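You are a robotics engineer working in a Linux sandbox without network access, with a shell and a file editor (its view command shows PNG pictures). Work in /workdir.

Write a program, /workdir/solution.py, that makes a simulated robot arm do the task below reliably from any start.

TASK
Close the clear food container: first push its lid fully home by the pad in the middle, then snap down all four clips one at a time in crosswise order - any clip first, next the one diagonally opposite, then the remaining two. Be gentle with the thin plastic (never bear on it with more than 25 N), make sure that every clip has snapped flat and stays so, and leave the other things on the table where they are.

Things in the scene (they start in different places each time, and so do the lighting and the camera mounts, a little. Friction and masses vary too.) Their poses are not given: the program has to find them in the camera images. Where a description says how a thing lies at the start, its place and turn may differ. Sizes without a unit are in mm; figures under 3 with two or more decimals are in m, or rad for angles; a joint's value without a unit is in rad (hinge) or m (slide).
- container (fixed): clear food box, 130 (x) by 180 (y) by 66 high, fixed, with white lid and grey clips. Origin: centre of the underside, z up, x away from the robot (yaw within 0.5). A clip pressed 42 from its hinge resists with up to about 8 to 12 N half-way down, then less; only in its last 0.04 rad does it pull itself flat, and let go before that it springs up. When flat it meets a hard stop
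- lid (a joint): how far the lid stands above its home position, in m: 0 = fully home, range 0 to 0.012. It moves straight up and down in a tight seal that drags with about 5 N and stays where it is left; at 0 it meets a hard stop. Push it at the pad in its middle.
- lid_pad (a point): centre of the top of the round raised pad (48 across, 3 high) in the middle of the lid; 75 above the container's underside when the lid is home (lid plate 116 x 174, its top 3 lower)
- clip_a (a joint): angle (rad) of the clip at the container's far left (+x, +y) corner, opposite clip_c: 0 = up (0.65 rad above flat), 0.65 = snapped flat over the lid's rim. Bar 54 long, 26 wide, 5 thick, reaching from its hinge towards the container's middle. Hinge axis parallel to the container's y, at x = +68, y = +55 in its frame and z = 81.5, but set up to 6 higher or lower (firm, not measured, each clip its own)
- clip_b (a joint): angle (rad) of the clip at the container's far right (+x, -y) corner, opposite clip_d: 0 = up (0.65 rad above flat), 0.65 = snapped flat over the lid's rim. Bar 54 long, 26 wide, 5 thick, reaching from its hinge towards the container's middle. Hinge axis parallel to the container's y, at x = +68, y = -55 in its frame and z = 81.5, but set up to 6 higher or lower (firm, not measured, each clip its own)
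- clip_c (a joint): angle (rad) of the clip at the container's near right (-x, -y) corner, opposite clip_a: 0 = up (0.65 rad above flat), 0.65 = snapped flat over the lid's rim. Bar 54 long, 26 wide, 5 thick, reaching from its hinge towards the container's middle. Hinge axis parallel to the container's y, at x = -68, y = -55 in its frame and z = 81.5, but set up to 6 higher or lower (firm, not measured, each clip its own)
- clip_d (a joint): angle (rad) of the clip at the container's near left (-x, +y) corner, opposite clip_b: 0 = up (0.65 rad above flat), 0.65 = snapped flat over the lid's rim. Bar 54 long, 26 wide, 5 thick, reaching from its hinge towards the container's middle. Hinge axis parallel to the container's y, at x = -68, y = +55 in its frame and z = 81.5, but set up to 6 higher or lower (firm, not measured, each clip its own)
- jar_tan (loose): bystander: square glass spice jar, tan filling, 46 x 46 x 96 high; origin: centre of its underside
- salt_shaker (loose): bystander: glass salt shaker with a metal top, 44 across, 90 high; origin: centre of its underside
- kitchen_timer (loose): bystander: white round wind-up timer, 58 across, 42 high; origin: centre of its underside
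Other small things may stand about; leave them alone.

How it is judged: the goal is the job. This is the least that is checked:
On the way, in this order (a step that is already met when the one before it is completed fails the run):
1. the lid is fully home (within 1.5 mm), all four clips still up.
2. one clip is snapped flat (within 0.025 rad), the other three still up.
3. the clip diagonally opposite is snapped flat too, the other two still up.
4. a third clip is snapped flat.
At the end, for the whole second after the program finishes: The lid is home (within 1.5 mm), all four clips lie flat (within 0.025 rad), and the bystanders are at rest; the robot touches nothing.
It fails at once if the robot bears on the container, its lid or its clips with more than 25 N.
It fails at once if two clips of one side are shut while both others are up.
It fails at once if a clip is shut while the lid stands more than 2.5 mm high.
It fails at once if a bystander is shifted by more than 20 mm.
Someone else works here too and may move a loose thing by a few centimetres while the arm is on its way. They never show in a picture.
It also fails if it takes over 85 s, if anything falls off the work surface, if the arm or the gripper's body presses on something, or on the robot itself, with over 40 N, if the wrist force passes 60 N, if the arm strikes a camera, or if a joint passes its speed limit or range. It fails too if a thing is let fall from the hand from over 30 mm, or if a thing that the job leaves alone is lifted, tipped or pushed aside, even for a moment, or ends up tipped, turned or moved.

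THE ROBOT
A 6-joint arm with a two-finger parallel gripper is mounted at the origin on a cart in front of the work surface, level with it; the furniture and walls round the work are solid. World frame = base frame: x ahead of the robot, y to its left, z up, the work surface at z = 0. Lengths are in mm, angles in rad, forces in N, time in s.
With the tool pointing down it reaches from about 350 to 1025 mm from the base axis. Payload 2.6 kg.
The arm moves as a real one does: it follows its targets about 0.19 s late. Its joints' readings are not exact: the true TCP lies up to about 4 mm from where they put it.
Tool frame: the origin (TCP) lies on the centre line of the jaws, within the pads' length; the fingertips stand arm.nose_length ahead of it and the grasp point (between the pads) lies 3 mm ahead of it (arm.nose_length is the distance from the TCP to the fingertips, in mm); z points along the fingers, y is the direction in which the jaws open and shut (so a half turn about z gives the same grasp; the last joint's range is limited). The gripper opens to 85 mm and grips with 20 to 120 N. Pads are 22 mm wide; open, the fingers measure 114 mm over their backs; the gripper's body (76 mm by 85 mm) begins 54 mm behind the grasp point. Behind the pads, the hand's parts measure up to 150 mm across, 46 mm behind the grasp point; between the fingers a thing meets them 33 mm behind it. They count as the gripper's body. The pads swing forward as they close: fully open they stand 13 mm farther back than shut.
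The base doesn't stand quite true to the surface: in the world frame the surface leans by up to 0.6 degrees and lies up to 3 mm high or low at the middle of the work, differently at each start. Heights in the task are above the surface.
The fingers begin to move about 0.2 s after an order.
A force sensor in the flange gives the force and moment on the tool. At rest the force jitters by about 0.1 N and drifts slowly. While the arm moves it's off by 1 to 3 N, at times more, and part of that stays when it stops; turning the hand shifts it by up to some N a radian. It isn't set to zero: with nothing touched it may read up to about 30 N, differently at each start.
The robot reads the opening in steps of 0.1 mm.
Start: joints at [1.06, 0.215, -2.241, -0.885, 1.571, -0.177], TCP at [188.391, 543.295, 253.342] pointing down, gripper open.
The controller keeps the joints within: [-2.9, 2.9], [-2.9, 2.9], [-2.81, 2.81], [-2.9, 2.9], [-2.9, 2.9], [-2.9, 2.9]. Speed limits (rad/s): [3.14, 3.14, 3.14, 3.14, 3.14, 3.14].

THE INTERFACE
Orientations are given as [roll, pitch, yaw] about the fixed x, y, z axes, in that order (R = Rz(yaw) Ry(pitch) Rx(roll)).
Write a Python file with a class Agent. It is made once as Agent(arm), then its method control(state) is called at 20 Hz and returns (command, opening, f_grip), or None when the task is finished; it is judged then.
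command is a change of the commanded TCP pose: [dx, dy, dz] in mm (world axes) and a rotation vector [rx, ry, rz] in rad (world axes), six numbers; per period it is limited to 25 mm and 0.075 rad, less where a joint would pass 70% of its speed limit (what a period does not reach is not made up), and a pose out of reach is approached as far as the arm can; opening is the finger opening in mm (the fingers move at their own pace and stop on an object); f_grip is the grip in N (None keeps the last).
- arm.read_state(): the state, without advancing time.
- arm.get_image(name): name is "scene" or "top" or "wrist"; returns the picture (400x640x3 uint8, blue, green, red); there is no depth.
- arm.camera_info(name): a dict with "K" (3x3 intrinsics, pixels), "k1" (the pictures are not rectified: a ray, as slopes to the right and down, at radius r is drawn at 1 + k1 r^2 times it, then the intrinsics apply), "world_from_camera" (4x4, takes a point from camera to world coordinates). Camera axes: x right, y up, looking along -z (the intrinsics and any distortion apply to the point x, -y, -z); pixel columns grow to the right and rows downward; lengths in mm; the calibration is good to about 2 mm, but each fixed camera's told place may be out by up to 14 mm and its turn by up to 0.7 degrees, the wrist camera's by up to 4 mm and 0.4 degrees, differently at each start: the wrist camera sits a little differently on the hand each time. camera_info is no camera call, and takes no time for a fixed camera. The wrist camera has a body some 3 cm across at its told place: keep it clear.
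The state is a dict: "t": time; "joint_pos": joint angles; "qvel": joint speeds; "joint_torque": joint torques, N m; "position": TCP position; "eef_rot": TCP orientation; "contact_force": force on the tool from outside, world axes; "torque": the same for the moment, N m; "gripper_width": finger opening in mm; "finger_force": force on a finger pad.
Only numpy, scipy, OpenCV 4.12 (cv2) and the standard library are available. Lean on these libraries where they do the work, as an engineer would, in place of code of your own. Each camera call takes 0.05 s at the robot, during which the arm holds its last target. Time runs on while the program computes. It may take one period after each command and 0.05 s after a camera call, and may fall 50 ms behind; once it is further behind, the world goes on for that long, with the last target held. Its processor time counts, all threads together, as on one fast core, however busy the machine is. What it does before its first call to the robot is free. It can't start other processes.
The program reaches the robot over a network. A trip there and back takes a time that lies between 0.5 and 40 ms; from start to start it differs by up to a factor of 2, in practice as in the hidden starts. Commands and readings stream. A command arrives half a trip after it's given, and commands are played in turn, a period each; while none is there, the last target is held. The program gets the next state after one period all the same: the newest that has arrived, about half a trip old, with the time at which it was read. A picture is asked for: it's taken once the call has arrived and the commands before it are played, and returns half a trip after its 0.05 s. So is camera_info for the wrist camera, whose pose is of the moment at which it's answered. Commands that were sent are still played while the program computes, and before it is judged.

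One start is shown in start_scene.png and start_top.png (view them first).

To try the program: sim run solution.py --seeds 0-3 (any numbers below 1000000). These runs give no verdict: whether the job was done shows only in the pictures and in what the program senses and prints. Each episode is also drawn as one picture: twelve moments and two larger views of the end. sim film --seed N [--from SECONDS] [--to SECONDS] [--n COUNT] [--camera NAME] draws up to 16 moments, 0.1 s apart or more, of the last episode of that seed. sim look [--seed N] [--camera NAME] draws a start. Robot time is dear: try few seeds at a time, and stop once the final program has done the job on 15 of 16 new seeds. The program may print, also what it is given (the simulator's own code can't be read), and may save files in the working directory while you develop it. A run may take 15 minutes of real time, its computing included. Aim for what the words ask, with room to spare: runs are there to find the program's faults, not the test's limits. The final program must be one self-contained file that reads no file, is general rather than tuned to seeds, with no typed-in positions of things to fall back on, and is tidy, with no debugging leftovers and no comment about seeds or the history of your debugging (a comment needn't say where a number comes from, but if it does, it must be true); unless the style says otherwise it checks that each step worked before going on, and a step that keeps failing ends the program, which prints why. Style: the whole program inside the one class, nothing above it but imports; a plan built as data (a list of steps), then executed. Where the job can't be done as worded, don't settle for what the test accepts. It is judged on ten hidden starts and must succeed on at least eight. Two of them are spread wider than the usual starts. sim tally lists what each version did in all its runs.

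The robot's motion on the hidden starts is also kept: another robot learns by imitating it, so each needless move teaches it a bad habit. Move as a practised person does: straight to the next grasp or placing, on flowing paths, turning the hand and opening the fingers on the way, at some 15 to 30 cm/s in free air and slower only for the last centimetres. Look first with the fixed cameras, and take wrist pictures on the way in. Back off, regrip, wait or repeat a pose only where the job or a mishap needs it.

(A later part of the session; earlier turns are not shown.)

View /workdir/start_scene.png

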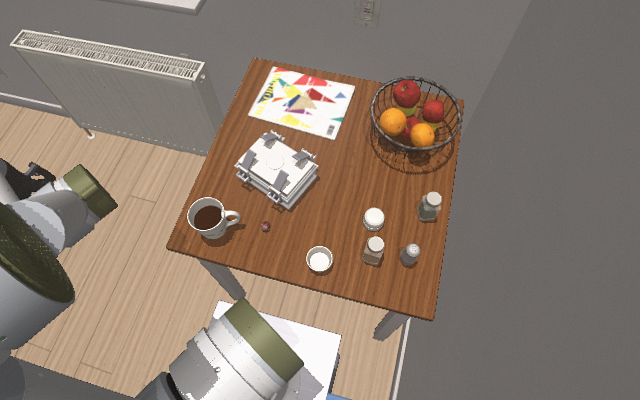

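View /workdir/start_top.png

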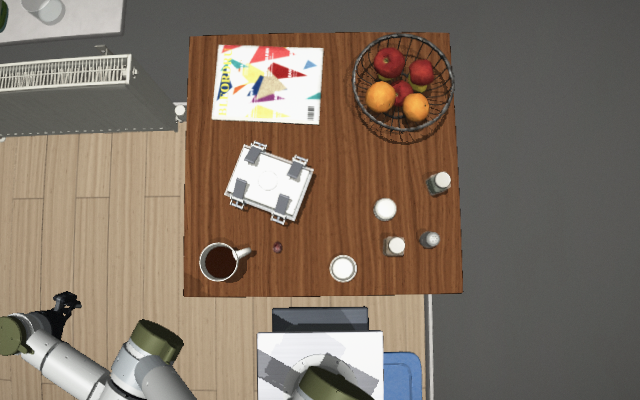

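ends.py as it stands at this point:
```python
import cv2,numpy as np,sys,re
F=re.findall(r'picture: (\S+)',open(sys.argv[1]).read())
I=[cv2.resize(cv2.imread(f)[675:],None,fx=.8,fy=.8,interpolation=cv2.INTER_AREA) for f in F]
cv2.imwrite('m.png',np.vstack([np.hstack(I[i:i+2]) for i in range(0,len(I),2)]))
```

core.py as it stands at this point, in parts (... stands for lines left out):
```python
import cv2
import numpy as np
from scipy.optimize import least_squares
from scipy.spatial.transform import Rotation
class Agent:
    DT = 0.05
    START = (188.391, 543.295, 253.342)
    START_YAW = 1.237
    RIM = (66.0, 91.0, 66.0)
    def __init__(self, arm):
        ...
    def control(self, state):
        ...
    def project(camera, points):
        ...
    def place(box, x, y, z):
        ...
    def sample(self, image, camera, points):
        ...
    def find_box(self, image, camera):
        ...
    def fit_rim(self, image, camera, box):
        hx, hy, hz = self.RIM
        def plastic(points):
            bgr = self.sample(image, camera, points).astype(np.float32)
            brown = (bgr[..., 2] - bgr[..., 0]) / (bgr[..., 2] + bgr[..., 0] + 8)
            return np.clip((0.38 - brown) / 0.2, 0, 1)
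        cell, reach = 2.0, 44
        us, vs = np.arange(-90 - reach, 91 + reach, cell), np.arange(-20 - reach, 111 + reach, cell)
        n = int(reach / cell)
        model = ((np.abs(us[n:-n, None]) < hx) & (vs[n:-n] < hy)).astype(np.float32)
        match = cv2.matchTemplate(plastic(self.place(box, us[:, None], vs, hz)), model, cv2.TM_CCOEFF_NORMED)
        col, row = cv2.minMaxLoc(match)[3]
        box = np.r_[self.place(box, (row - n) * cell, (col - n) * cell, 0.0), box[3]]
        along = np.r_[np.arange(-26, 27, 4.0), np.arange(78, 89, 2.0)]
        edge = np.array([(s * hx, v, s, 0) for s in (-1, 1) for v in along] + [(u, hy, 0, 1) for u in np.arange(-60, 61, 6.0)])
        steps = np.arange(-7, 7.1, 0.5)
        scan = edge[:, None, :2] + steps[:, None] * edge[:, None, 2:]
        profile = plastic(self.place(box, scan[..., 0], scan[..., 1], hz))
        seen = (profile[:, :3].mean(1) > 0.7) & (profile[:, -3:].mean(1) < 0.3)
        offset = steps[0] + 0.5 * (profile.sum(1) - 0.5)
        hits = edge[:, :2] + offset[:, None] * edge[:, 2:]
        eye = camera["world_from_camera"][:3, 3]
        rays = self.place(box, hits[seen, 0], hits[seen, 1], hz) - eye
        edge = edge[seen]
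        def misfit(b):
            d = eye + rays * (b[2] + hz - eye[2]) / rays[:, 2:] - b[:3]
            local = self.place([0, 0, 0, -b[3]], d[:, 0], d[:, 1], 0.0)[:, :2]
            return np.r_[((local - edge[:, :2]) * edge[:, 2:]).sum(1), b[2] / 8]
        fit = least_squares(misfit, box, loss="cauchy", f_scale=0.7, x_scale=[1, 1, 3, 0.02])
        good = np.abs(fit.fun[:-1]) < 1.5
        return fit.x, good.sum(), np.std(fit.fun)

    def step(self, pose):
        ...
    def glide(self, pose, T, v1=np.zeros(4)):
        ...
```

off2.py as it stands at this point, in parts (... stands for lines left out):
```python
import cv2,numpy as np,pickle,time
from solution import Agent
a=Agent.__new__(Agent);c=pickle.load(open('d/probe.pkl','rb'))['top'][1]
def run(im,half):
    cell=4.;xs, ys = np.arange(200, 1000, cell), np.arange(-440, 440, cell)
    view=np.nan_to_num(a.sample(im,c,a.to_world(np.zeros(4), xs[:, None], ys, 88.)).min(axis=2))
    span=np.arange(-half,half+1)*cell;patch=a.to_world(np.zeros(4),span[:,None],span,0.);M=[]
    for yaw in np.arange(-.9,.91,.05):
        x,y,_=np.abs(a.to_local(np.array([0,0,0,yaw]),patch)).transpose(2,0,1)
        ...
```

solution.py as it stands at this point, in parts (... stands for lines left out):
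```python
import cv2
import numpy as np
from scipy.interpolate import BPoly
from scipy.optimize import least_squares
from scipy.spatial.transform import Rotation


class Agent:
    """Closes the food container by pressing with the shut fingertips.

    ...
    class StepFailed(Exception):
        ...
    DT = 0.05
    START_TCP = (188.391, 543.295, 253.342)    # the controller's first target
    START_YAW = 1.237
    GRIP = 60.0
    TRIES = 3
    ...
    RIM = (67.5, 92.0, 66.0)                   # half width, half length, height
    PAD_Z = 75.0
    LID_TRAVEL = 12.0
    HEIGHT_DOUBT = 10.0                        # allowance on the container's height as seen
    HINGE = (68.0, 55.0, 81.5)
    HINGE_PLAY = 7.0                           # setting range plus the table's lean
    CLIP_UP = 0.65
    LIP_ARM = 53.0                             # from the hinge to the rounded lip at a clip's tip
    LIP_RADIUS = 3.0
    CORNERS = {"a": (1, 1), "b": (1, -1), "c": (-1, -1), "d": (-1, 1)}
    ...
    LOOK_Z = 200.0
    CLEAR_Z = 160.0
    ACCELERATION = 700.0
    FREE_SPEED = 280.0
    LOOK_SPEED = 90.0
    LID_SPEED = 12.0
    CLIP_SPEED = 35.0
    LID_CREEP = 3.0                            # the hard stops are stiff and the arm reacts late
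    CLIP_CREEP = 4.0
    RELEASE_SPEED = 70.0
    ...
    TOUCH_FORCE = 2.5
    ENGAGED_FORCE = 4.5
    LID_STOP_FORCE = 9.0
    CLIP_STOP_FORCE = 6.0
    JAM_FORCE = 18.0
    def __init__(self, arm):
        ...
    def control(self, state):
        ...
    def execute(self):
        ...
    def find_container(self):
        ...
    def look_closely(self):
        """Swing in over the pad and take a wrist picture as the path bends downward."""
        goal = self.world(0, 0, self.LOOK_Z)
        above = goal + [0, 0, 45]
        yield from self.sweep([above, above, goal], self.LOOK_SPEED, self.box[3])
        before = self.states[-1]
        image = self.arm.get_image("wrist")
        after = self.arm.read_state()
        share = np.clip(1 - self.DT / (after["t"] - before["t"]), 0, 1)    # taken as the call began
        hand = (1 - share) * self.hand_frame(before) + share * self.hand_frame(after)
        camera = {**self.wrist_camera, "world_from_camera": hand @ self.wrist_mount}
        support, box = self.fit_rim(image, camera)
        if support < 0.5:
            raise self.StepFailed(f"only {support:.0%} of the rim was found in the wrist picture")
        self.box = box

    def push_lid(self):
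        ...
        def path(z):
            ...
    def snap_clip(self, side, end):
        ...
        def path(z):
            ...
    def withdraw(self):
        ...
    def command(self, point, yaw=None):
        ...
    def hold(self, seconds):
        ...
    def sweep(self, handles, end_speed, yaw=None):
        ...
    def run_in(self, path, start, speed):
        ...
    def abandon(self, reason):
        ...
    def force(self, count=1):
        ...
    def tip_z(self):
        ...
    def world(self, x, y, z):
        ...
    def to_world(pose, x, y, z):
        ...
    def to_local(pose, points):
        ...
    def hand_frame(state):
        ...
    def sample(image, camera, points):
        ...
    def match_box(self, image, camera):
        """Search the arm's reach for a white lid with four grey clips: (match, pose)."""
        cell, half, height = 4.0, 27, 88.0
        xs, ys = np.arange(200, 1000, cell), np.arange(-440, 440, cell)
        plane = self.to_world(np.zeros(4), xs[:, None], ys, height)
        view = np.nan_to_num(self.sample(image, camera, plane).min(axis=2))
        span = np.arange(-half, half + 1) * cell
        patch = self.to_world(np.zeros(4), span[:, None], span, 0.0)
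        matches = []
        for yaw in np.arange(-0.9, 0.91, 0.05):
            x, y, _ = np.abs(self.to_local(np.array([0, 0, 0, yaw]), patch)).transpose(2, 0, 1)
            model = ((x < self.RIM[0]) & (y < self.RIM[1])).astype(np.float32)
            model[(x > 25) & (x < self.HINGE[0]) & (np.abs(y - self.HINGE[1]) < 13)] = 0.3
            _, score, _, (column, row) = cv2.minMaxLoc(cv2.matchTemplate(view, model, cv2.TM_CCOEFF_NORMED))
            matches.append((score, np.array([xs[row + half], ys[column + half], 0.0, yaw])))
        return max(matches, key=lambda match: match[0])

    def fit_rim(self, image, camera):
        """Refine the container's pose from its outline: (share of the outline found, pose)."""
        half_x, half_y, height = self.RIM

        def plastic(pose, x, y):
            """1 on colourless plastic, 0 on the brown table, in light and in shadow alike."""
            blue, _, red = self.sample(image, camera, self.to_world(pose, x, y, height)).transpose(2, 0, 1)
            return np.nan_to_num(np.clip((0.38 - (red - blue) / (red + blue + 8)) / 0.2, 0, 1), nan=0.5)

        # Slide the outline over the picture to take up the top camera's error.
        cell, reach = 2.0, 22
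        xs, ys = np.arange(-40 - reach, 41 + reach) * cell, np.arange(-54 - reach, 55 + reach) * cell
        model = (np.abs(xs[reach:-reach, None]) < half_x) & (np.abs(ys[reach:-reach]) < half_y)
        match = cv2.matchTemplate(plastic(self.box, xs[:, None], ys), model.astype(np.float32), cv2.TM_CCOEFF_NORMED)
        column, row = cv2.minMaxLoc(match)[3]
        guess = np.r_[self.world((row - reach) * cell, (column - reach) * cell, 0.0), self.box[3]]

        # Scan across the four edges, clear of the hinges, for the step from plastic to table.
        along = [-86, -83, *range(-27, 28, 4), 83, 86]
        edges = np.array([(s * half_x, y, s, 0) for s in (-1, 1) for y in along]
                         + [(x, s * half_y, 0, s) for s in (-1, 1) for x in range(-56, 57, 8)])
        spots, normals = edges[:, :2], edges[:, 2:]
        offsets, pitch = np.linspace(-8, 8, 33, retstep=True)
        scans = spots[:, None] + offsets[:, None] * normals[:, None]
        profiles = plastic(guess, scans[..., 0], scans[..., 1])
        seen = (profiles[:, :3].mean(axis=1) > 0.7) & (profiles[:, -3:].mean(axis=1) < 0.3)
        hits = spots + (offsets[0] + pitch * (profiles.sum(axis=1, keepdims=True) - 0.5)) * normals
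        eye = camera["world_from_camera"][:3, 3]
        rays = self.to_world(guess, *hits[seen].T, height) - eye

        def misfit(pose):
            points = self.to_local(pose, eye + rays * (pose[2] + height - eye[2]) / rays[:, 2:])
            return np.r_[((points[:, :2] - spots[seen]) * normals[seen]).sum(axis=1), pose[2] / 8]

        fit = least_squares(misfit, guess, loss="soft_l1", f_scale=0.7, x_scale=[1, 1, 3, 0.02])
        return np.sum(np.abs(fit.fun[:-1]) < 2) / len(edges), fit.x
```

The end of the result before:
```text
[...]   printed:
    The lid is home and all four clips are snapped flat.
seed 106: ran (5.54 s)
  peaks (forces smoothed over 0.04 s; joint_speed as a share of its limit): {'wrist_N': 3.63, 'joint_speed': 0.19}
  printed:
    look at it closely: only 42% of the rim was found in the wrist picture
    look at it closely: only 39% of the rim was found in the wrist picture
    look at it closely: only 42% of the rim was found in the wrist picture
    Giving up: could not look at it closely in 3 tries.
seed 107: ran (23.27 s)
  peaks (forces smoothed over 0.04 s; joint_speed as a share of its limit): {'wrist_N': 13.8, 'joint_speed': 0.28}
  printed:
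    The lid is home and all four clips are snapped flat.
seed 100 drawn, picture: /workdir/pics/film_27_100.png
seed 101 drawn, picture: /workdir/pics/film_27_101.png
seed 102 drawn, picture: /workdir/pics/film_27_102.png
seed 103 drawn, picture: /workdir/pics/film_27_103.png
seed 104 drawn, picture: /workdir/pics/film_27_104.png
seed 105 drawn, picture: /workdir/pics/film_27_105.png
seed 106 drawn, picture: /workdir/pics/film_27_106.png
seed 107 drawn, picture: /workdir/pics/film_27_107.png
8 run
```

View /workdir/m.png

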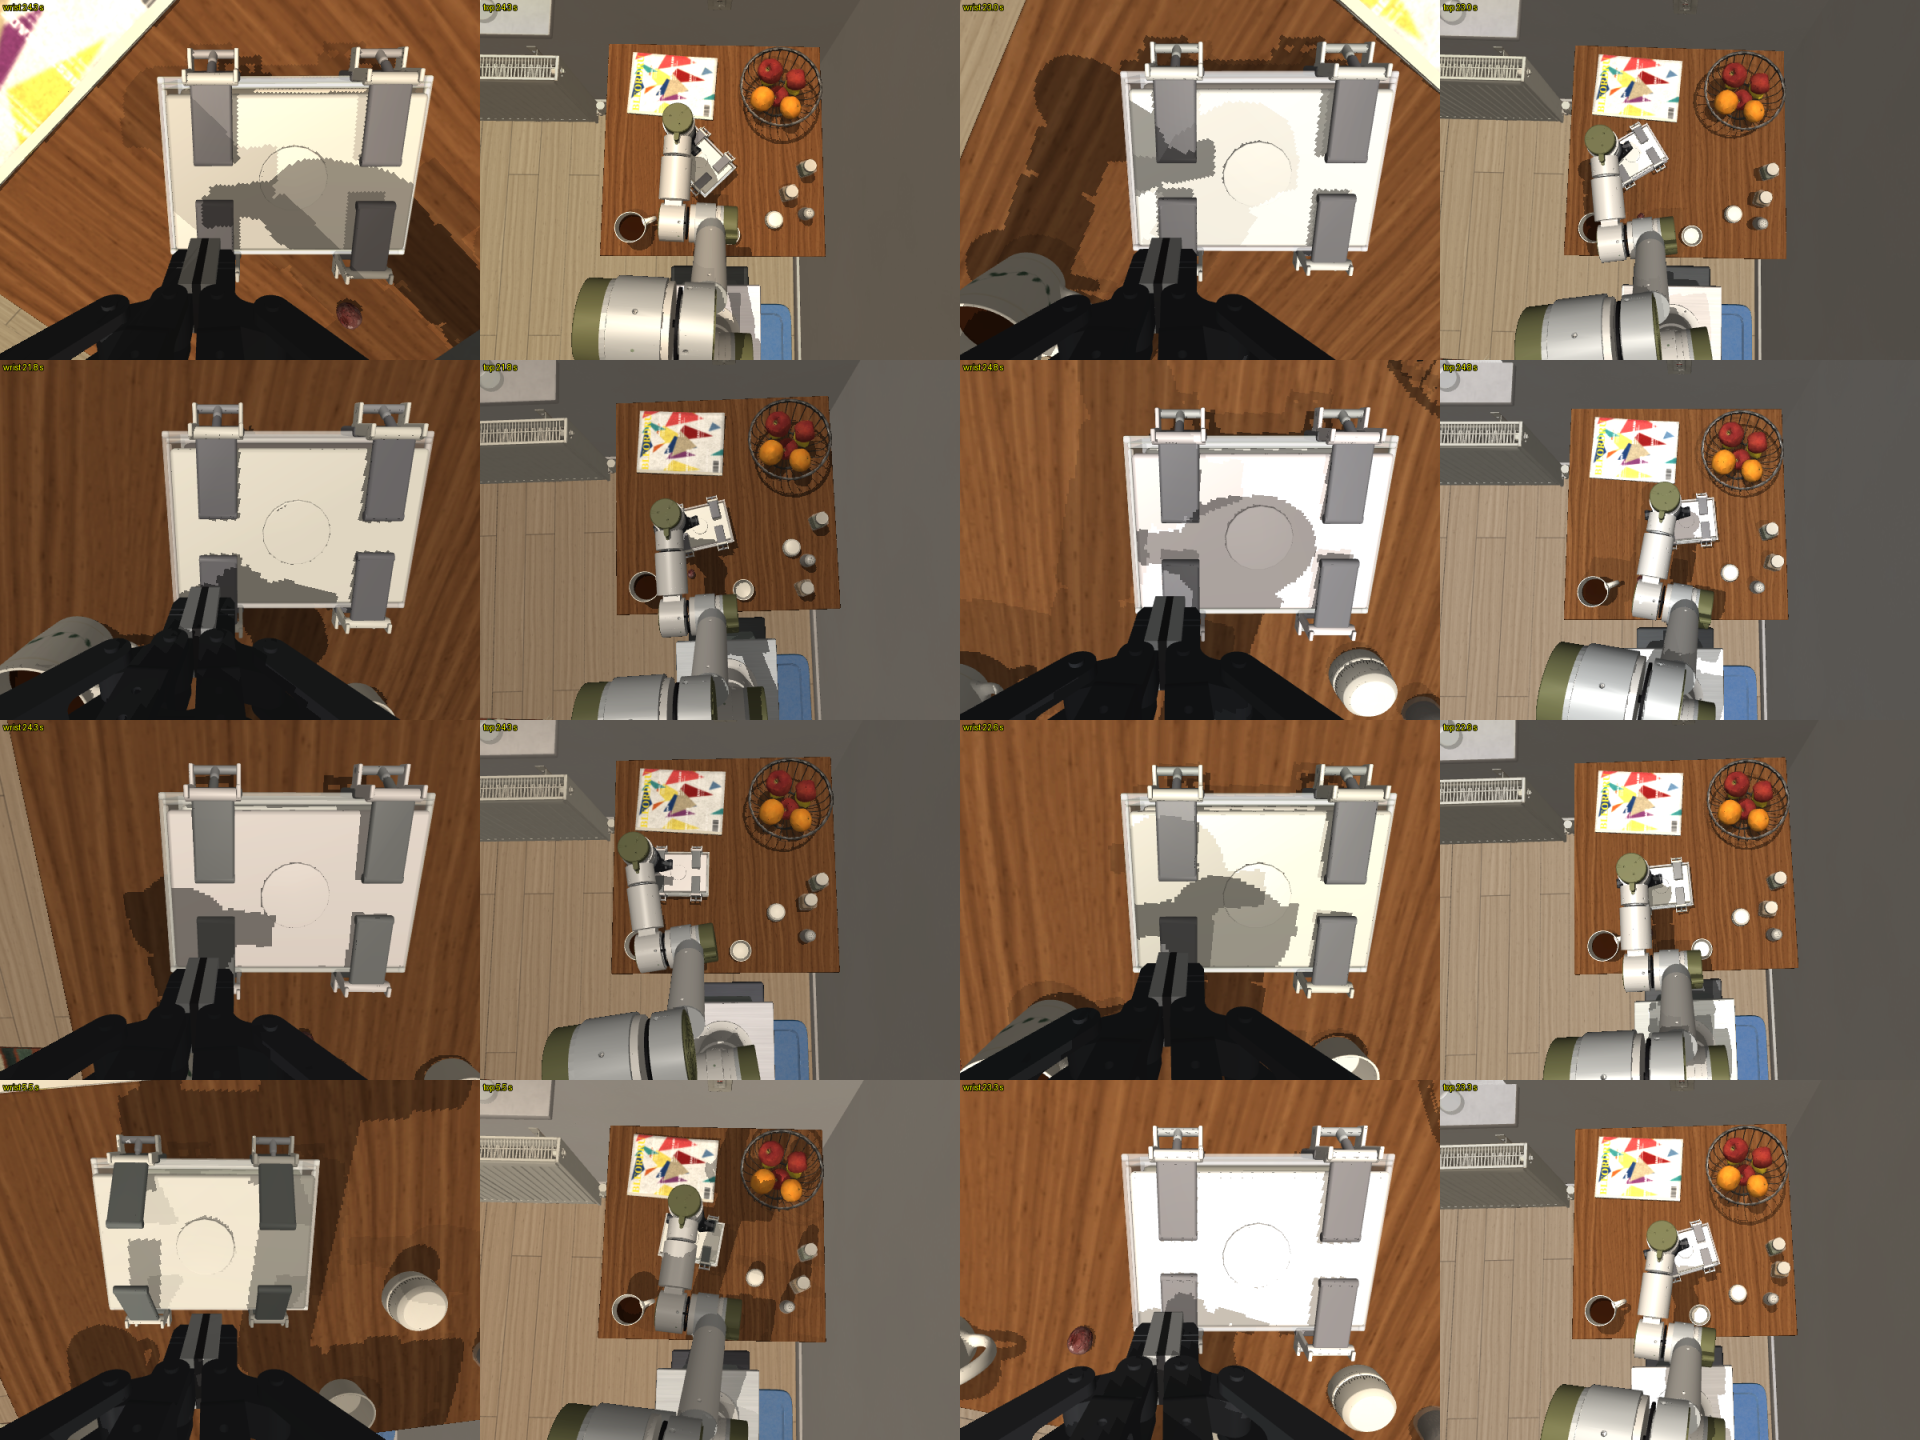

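```bash
cd /workdir; sed 's/        support, box = self.fit_rim(image, camera)/&; self.dbg=(image,camera,0,0,0,self.box); print(support, (box-self.box).round(2))/; s/TRIES = 3/TRIES = 1/' solution.py | cat - tail.py > dev.py; sim run dev.py --seeds 106; python3 -c "
import cv2,numpy as np,pickle,glob
R=[]
for f in sorted(glob.glob('d/r_*')):
  im=pickle.load(open(f,'rb'))['dbg'][0];F=im.astype('f4');b=(F[...,2]-F[...,0])/(F[...,2]+F[...,0]+8)
  print(f,np.percentile(b[:250],[5,15,25,50,75,95]).round(2))
  R.append(np.hstack([im,cv2.applyColorMap(np.clip(b/.7*255,0,255).astype('u1'),cv2.COLORMAP_JET)]))
cv2.imwrite('m.png',np.vstack(R))"
```

View /workdir/m.png

```text
seed 106: ran (4.63 s)
  peaks (forces smoothed over 0.04 s; joint_speed as a share of its limit): {'wrist_N': 1.66, 'joint_speed': 0.19}
  printed:
    0.42424242424242425 [8.39 9.61 6.89 0.  ]
    look at it closely: only 42% of the rim was found in the wrist picture
    Giving up: could not look at it closely in 1 tries.
    d/r_544_48.pkl [ 5.44e+02  4.80e+01  0.00e+00 -1.50e-01]
seed 106 drawn, picture: /workdir/pics/film_28_106.png
1 run
d/r_511_225.pkl [-0.01  0.01  0.02  0.17  0.46  0.51]
d/r_533_111.pkl [0.06 0.1  0.11 0.48 0.52 0.56]
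d/r_544_48.pkl [0.03 0.04 0.06 0.44 0.48 0.52]
d/r_568_-44.pkl [0.02 0.05 0.07 0.49 0.53 0.81]
d/r_582_129.pkl [-0.    0.03  0.07  0.49  0.53  0.57]
```

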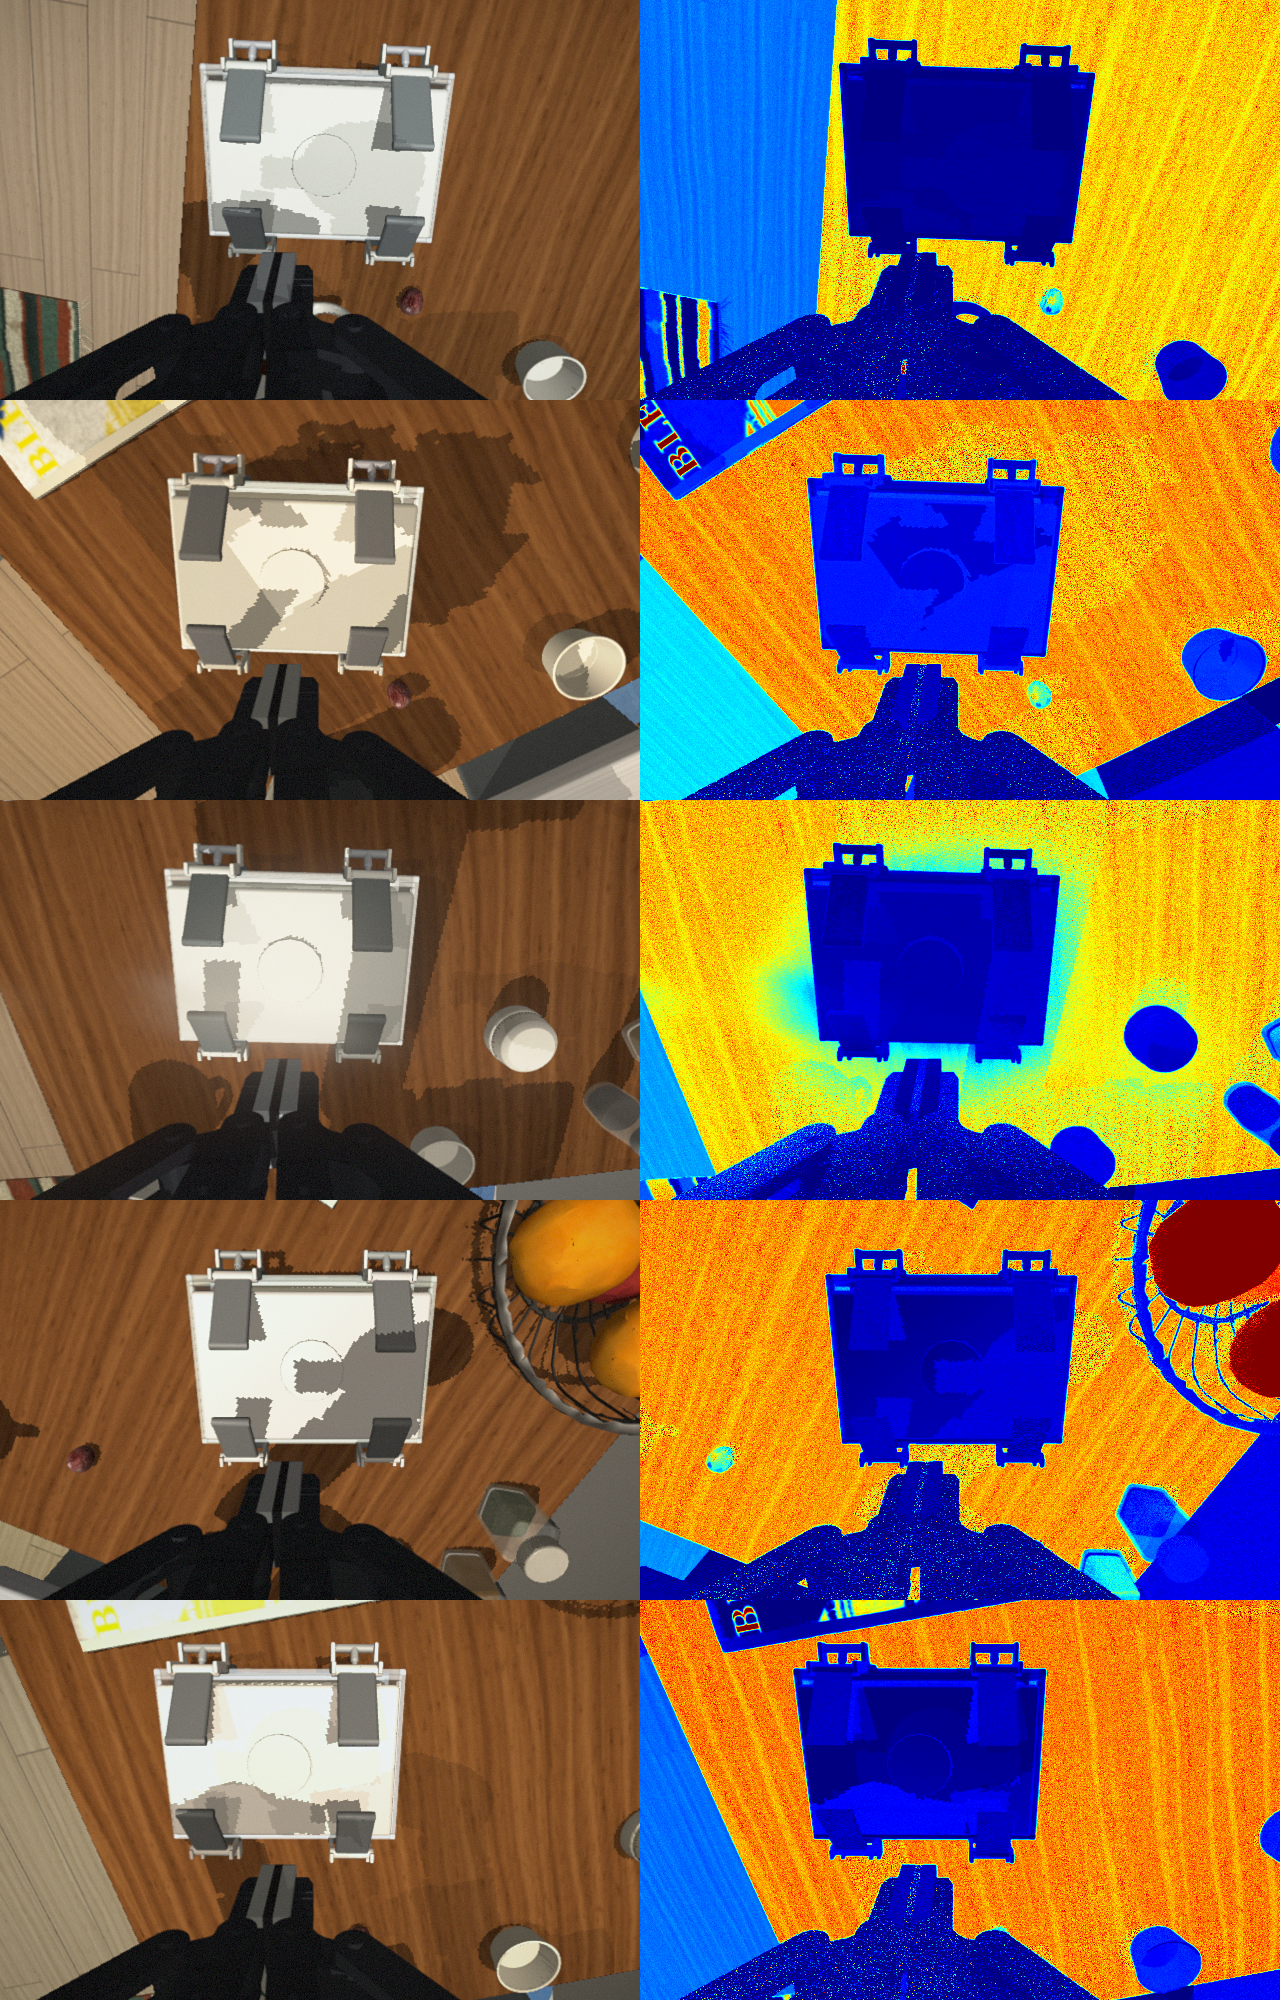

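```bash
cd /workdir; cp solution.py old.py; python3 - <<'E'
s=open('solution.py').read()
a=s.index('        def plastic(');b=s.index('        # Slide the outline')
s=s[:a]+'''        def colours(pose, x, y):
            """(brownness, log brightness): the table is browner and darker than the plastic."""
            blue, _, red = self.sample(image, camera, self.to_world(pose, x, y, height)).transpose(2, 0, 1)
            return (red - blue) / (red + blue + 8), np.log(blue + 10)

'''+s[b:]
s=s.replace('''        match = cv2.matchTemplate(plastic(self.box, xs[:, None], ys), model.astype(np.float32), cv2.TM_CCOEFF_NORMED)
''','''        brown = np.nan_to_num(colours(self.box, xs[:, None], ys)[0], nan=0.25).clip(0, 0.45)
        match = cv2.matchTemplate(-brown, model.astype(np.float32), cv2.TM_CCOEFF_NORMED)
''')
a=s.index('        offsets, pitch =');b=s.index('        eye = camera')
s=s[:a]+'''        offsets = np.arange(-9, 9.1, 0.5)
        scans = spots[:, None] + offsets[:, None] * normals[:, None]
        brown, light = (gaussian_filter1d(c, 1.5, order=1) for c in colours(guess, scans[..., 0], scans[..., 1]))
        steps = np.sqrt(np.nan_to_num(brown.clip(0) * (-light).clip(0)))
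        seen = steps.max(axis=1) > 0.015
        hits = spots + offsets[steps.argmax(axis=1), None] * normals
'''+s[b:]
s=s.replace("from scipy.optimize","from scipy.ndimage import gaussian_filter1d\nfrom scipy.optimize")
s=s.replace("for yaw in np.arange(-0.9, 0.91, 0.05):","for yaw in np.arange(-np.pi / 2, np.pi / 2, 0.05):").replace('loss="soft_l1"','loss="cauchy"').replace('f_scale=0.7','f_scale=1.0')
s=s.replace("for the step from plastic to table.","for the sharpest step from plastic to table.")
open('solution.py','w').write(s)
E
cat > off3.py <<'E'
import cv2,numpy as np,pickle,glob,time
import solution,old
np.set_printoptions(precision=2,suppress=True,linewidth=170)
a=solution.Agent.__new__(solution.Agent);o=old.Agent.__new__(old.Agent);rng=np.random.default_rng(0)
items=[]
for f in sorted(glob.glob('d/r_*')):
    D=pickle.load(open(f,'rb'));items.append((*D['dbg'][:2],D['dbg'][5],D['b'][2]))
for f in sorted(glob.glob('d/q_*')):
    D=pickle.load(open(f,'rb'));items.append((*D['w'][0][:2],D['b0'],np.nan))
def degrade(im):
    F=im.astype('f4');h=rng.uniform(0,.45);F=(1-h)*F+h*cv2.GaussianBlur(F,(0,0),rng.uniform(8,40))
    F=cv2.GaussianBlur(F,(0,0),rng.uniform(.3,1.6));c=rng.uniform(-.15,.15)
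    return np.clip(F*rng.uniform(.45,1.3)*[1+c,1,1-c]+rng.normal(0,3,F.shape),0,255).astype('u1')
for im,c,b,z in items:
    a.box=o.box=b;t=time.process_time();s,r=a.fit_rim(im,c);t=time.process_time()-t;so,ro=o.fit_rim(im,c)
    E=[]
    for k in range(30):
        a.box=r*[1,1,0,1]+rng.uniform(-1,1,4)*[30,30,0,.06];s2,r2=a.fit_rim(degrade(im),c);E.append([s2,*(r2-r)])
    E=np.array(E);print('%.2f'%s,r,'z',round(z,1),'vs old',r-ro,'| min sup %.2f'%E[:,0].min(),'max err',abs(E[:,1:]).max(0),round(t,3))
c=pickle.load(open('d/probe.pkl','rb'))['top'][1]
for f in open('looks.txt').read().split():
    im=cv2.imread(f);t=time.process_time();s,b=a.match_box(im,c);t=time.process_time()-t;R=[a.match_box(degrade(im),c) for k in range(3)]
    print('%.2f'%s,b,abs(b-o.match_box(im,c)[1]).max().round(2),'| %.2f'%min(r[0] for r in R),np.max([abs(r[1]-b) for r in R],0),round(t,3))
E
python3 off3.py
```

```text
1.00 [511.42 225.84  -0.07   0.14] z 2.2 vs old [-0.13 -0.09 -0.66  0.  ] | min sup 0.98 max err [0.28 0.12 1.29 0.  ] 0.008
0.98 [533.09 111.9    4.45  -0.6 ] z 1.3 vs old [-0.1   0.07 -0.18  0.  ] | min sup 0.97 max err [0.41 0.41 1.89 0.  ] 0.006
1.00 [550.37  60.24  -0.04  -0.16] z 0.0 vs old [-2.03  2.62 -6.92 -0.01] | min sup 1.00 max err [0.41 0.52 1.86 0.  ] 0.005
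1.00 [568.79 -45.03  -3.42   0.5 ] z -0.8 vs old [ 0.   -0.04 -0.29  0.  ] | min sup 0.98 max err [0.29 0.13 1.69 0.  ] 0.005
0.98 [582.16 129.29  -3.69  -0.23] z -3.8 vs old [-0.06 -0.01 -0.17 -0.  ] | min sup 0.98 max err [0.18 0.16 1.2  0.  ] 0.005
1.00 [535.73  34.44  -2.65   0.38] z nan vs old [-0.49 -0.26 -2.16  0.  ] | min sup 0.98 max err [0.22 0.21 1.14 0.  ] 0.005
1.00 [564.37  46.26  -3.57  -0.42] z nan vs old [ 0.01  0.12 -0.92  0.  ] | min sup 1.00 max err [0.21 0.11 0.82 0.  ] 0.005
1.00 [569.31 -20.43   1.65  -0.13] z nan vs old [-0.16 -0.02 -0.55  0.  ] | min sup 0.98 max err [0.22 0.11 1.12 0.  ] 0.005
0.84 [576.    92.     0.     0.08] 0.03 | 0.84 [0. 0. 0. 0.] 0.035
0.86 [552.    96.     0.    -0.52] 4.0 | 0.86 [0. 0. 0. 0.] 0.034
0.90 [500.    84.     0.     0.33] 0.03 | 0.91 [0. 0. 0. 0.] 0.034
0.87 [560.   140.     0.    -0.62] 0.03 | 0.88 [0. 0. 0. 0.] 0.034
0.88 [588.   -28.     0.     0.18] 0.02 | 0.88 [4. 0. 0. 0.] 0.034
0.89 [532.    16.     0.    -0.02] 0.03 | 0.89 [0. 0. 0. 0.] 0.034
0.90 [532.    -4.     0.    -0.17] 0.03 | 0.90 [0. 0. 0. 0.] 0.034
0.88 [556.     4.     0.     0.03] 0.02 | 0.88 [0.   0.   0.   0.05] 0.033
0.86 [520.   256.     0.     0.18] 0.03 | 0.86 [0. 0. 0. 0.] 0.034
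0.88 [560.   164.     0.     0.03] 0.03 | 0.89 [0. 4. 0. 0.] 0.034
0.88 [580.    -8.     0.    -0.27] 0.03 | 0.88 [0. 0. 0. 0.] 0.034
0.90 [512.   -36.     0.    -0.32] 0.02 | 0.91 [0. 0. 0. 0.] 0.033
0.88 [528.   196.     0.    -0.02] 0.03 | 0.89 [0. 0. 0. 0.] 0.034
0.78 [560.   136.     0.     0.13] 4.0 | 0.77 [0. 0. 0. 0.] 0.033
0.74 [604.   148.     0.    -0.17] 0.03 | 0.71 [0.   0.   0.   0.05] 0.034
0.84 [580.   -32.     0.     0.48] 0.02 | 0.84 [4. 0. 0. 0.] 0.033
0.90 [524.   -24.     0.    -0.27] 0.03 | 0.90 [0. 0. 0. 0.] 0.034
0.90 [520.   148.     0.     0.23] 0.02 | 0.90 [0. 0. 0. 0.] 0.034
0.90 [532.   100.     0.     0.08] 0.02 | 0.90 [4. 0. 0. 0.] 0.033
0.89 [560.   -20.     0.    -0.42] 0.02 | 0.90 [0. 0. 0. 0.] 0.034
```

```bash
cd /workdir; sim run solution.py --seeds 106 | head -5; sim run solution.py --seeds 200-207 | tee r2.txt | grep -v drawn; python3 ends.py r2.txt
```

View /workdir/m.png

```text
seed 106: ran (23.51 s)
  peaks (forces smoothed over 0.04 s; joint_speed as a share of its limit): {'wrist_N': 14.09, 'joint_speed': 0.24}
  printed:
    The lid is home and all four clips are snapped flat.
seed 106 drawn, picture: /workdir/pics/film_29_106.png
seed 200: ran (23.07 s)
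  peaks (forces smoothed over 0.04 s; joint_speed as a share of its limit): {'wrist_N': 11.98, 'joint_speed': 0.24}
  printed:
    The lid is home and all four clips are snapped flat.
seed 201: ran (22.96 s)
  peaks (forces smoothed over 0.04 s; joint_speed as a share of its limit): {'wrist_N': 13.01, 'joint_speed': 0.23}
  printed:
    The lid is home and all four clips are snapped flat.
seed 202: ran (22.57 s)
  peaks (forces smoothed over 0.04 s; joint_speed as a share of its limit): {'wrist_N': 12.87, 'joint_speed': 0.27}
  printed:
    The lid is home and all four clips are snapped flat.
seed 203: ran (21.49 s)
  peaks (forces smoothed over 0.04 s; joint_speed as a share of its limit): {'wrist_N': 11.99, 'joint_speed': 0.22}
  printed:
    The lid is home and all four clips are snapped flat.
seed 204: ran (22.09 s)
  peaks (forces smoothed over 0.04 s; joint_speed as a share of its limit): {'wrist_N': 12.62, 'joint_speed': 0.26}
  printed:
    The lid is home and all four clips are snapped flat.
seed 205: ran (24.77 s)
  peaks (forces smoothed over 0.04 s; joint_speed as a share of its limit): {'wrist_N': 14.6, 'joint_speed': 0.26}
  printed:
    The lid is home and all four clips are snapped flat.
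seed 206: ran (22.2 s)
  peaks (forces smoothed over 0.04 s; joint_speed as a share of its limit): {'wrist_N': 13.0, 'joint_speed': 0.24}
  printed:
    The lid is home and all four clips are snapped flat.
seed 207: ran (24.06 s)
  peaks (forces smoothed over 0.04 s; joint_speed as a share of its limit): {'wrist_N': 14.59, 'joint_speed': 0.26}
  printed:
    The lid is home and all four clips are snapped flat.
8 run
```

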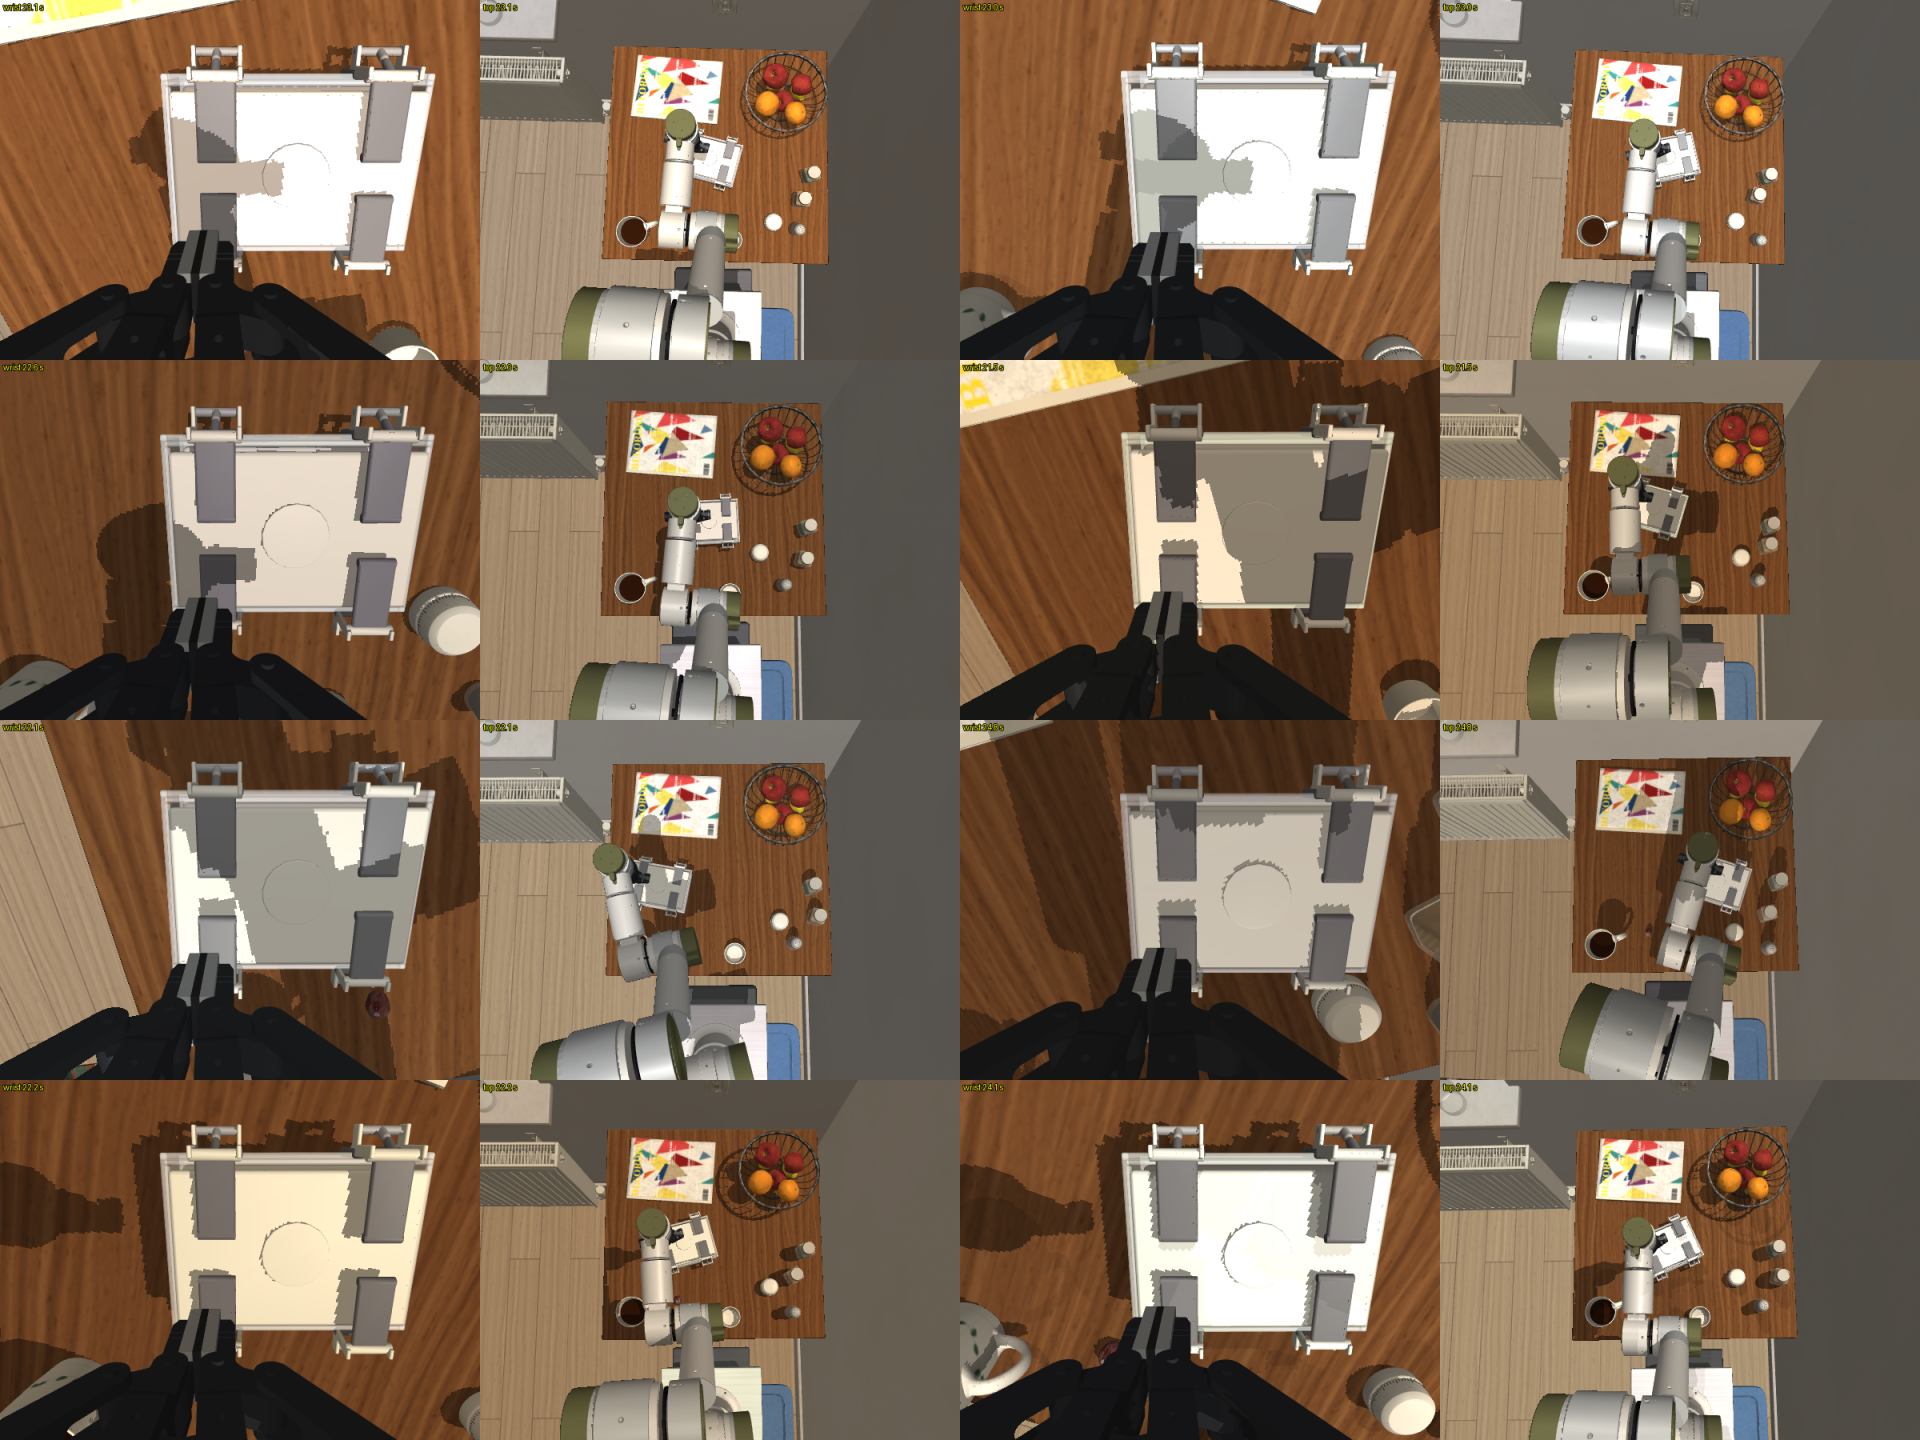

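```bash
cd /workdir; sim run solution.py --seeds 208-215 | tee r3.txt | grep -v drawn; python3 ends.py r3.txt; sim tally
```

View /workdir/m.png

```text
seed 208: ran (22.92 s)
  peaks (forces smoothed over 0.04 s; joint_speed as a share of its limit): {'wrist_N': 13.37, 'joint_speed': 0.22}
  printed:
    The lid is home and all four clips are snapped flat.
seed 209: ran (23.69 s)
  peaks (forces smoothed over 0.04 s; joint_speed as a share of its limit): {'wrist_N': 12.51, 'joint_speed': 0.22}
  printed:
    The lid is home and all four clips are snapped flat.
seed 210: ran (22.15 s)
  peaks (forces smoothed over 0.04 s; joint_speed as a share of its limit): {'wrist_N': 13.12, 'joint_speed': 0.29}
  printed:
    The lid is home and all four clips are snapped flat.
seed 211: ran (22.27 s)
  peaks (forces smoothed over 0.04 s; joint_speed as a share of its limit): {'wrist_N': 14.44, 'joint_speed': 0.23}
  printed:
    The lid is home and all four clips are snapped flat.
seed 212: ran (24.25 s)
  peaks (forces smoothed over 0.04 s; joint_speed as a share of its limit): {'wrist_N': 12.8, 'joint_speed': 0.25}
  printed:
    The lid is home and all four clips are snapped flat.
seed 213: ran (22.72 s)
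  peaks (forces smoothed over 0.04 s; joint_speed as a share of its limit): {'wrist_N': 13.34, 'joint_speed': 0.26}
  printed:
    The lid is home and all four clips are snapped flat.
seed 214: ran (22.87 s)
  peaks (forces smoothed over 0.04 s; joint_speed as a share of its limit): {'wrist_N': 13.19, 'joint_speed': 0.29}
  printed:
    The lid is home and all four clips are snapped flat.
seed 215: ran (22.74 s)
  peaks (forces smoothed over 0.04 s; joint_speed as a share of its limit): {'wrist_N': 13.92, 'joint_speed': 0.25}
  printed:
    The lid is home and all four clips are snapped flat.
8 run
versions 1-1: 1 runs
version 2, probe.py: 3 runs, on seeds 0-2; peak wrist force 1 N, highest fall 0 mm, largest shift of a thing to be left alone 0 mm
version 3, probe2.py: 1 runs, on seeds 1; peak wrist force 30 N, highest fall 0 mm, largest shift of a thing to be left alone 0 mm
version 4, probe3.py: 3 runs, on seeds 0-1,4; peak wrist force 1 N, highest fall 0 mm, largest shift of a thing to be left alone 0 mm
version 5, dev.py: 1 runs, on seeds 1; peak wrist force 12 N, highest fall 0 mm, largest shift of a thing to be left alone 0 mm
version 6, dev.py: 3 runs, on seeds 0,2,4; peak wrist force 15 N, highest fall 0 mm, largest shift of a thing to be left alone 0 mm
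version 7, devA.py: 1 runs, on seeds 4; peak wrist force 14 N, highest fall 0 mm, largest shift of a thing to be left alone 0 mm
version 8, devC.py: 1 runs, on seeds 2; peak wrist force 14 N, highest fall 0 mm, largest shift of a thing to be left alone 0 mm
version 9, devB.py: 1 runs, on seeds 3; peak wrist force 12 N, highest fall 0 mm, largest shift of a thing to be left alone 0 mm
version 10, dev.py: 4 runs, on seeds 23,28,34-35; peak wrist force 14 N, highest fall 0 mm, largest shift of a thing to be left alone 0 mm
version 11, solution.py: 8 runs, on seeds 100-107; peak wrist force 14 N, highest fall 0 mm, largest shift of a thing to be left alone 0 mm
version 12, dev.py: 1 runs, on seeds 106; peak wrist force 2 N, highest fall 0 mm, largest shift of a thing to be left alone 0 mm
version 13, solution.py as it stands: 17 runs, on seeds 106,200-215; peak wrist force 15 N, highest fall 0 mm, largest shift of a thing to be left alone 0 mm
```

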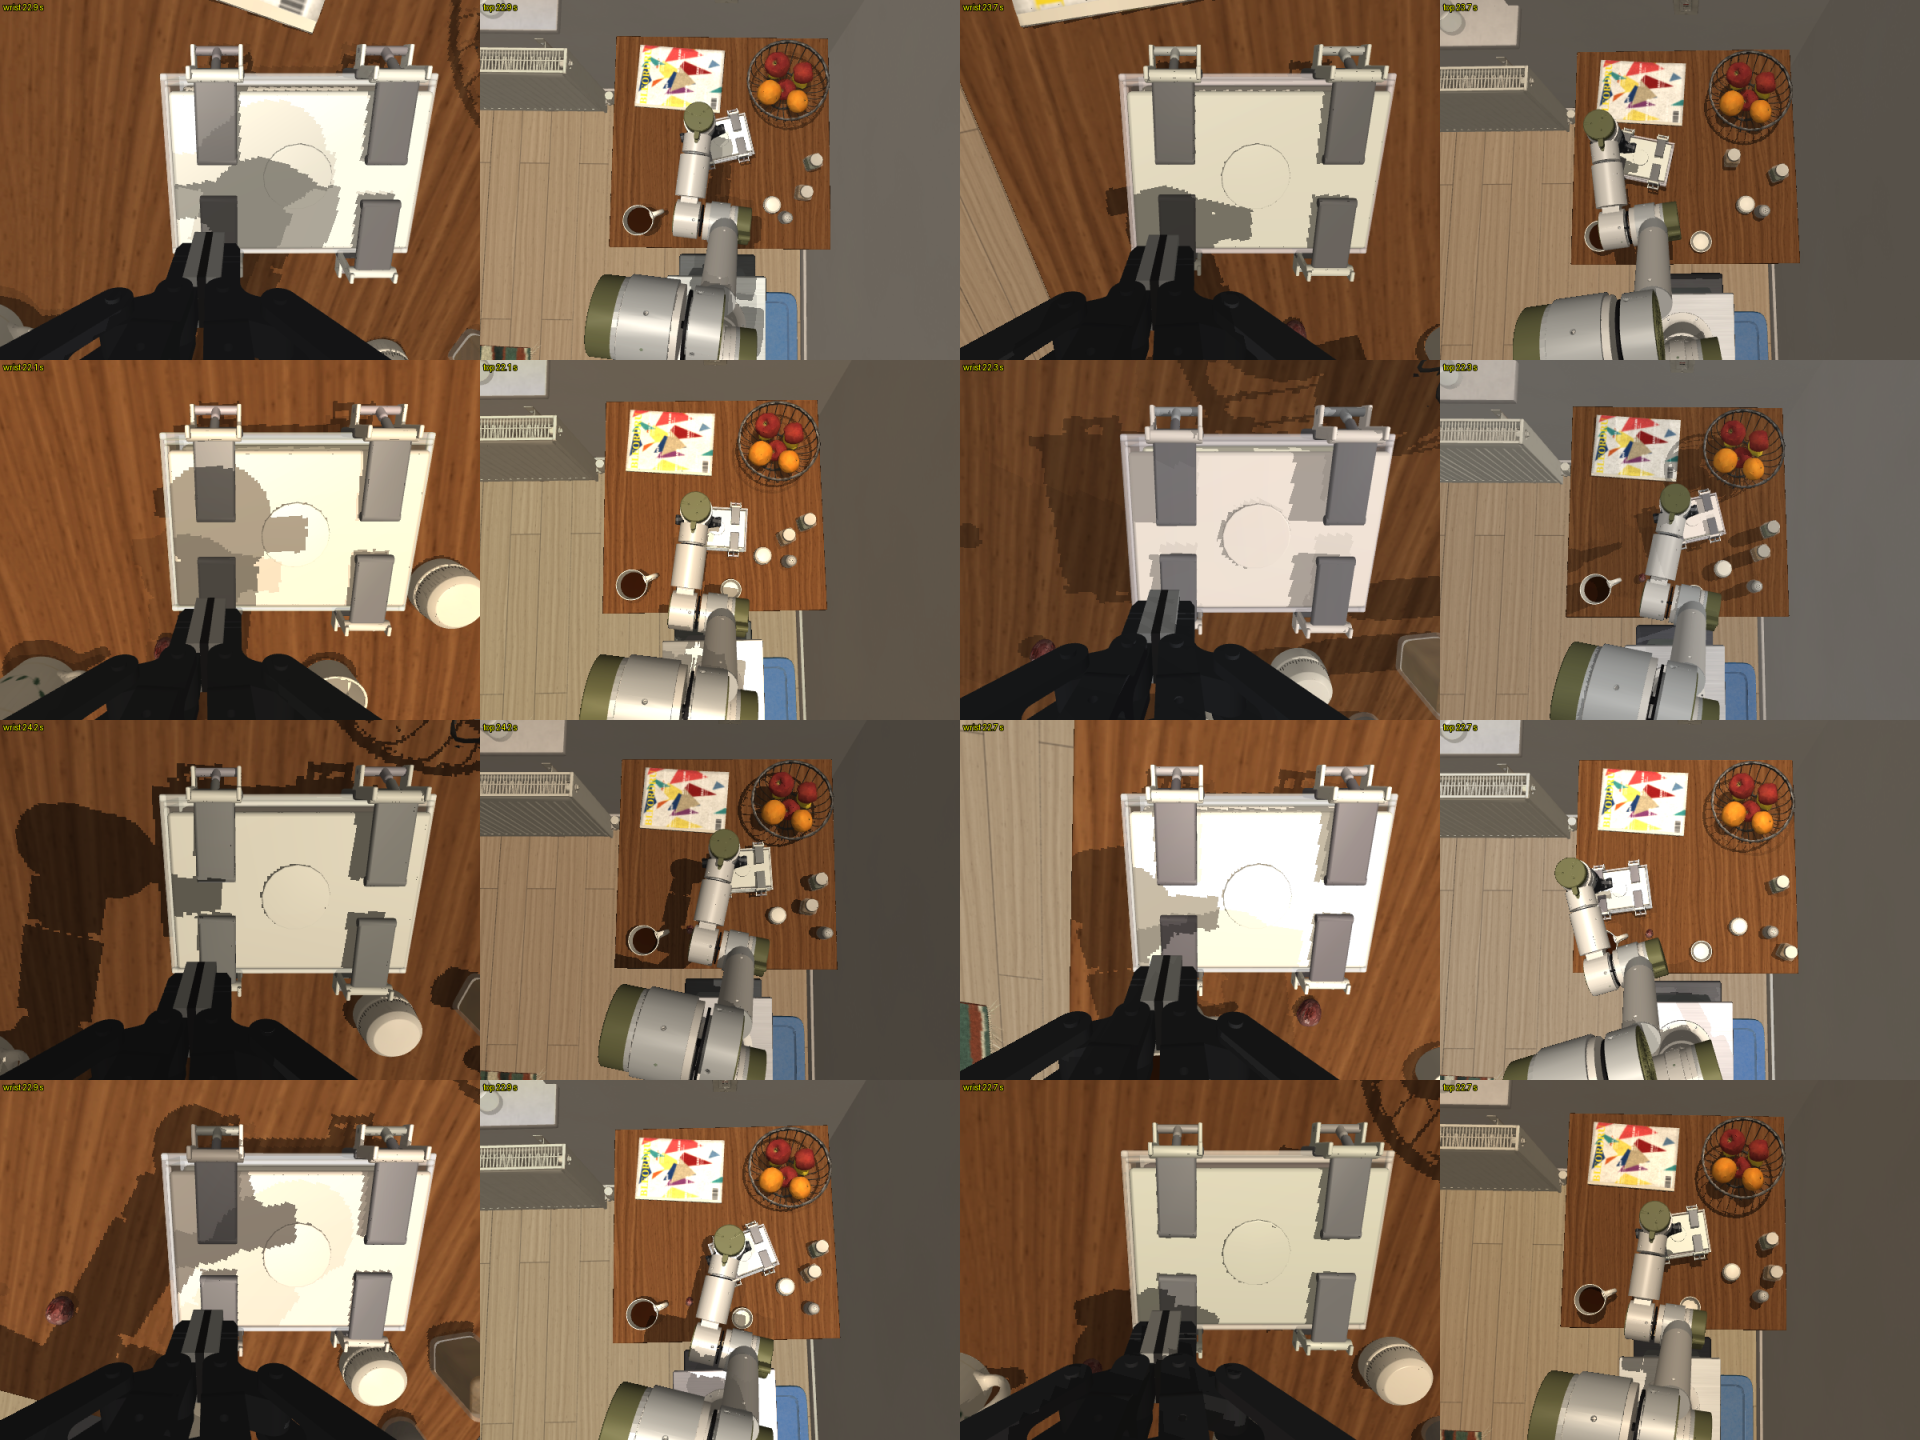

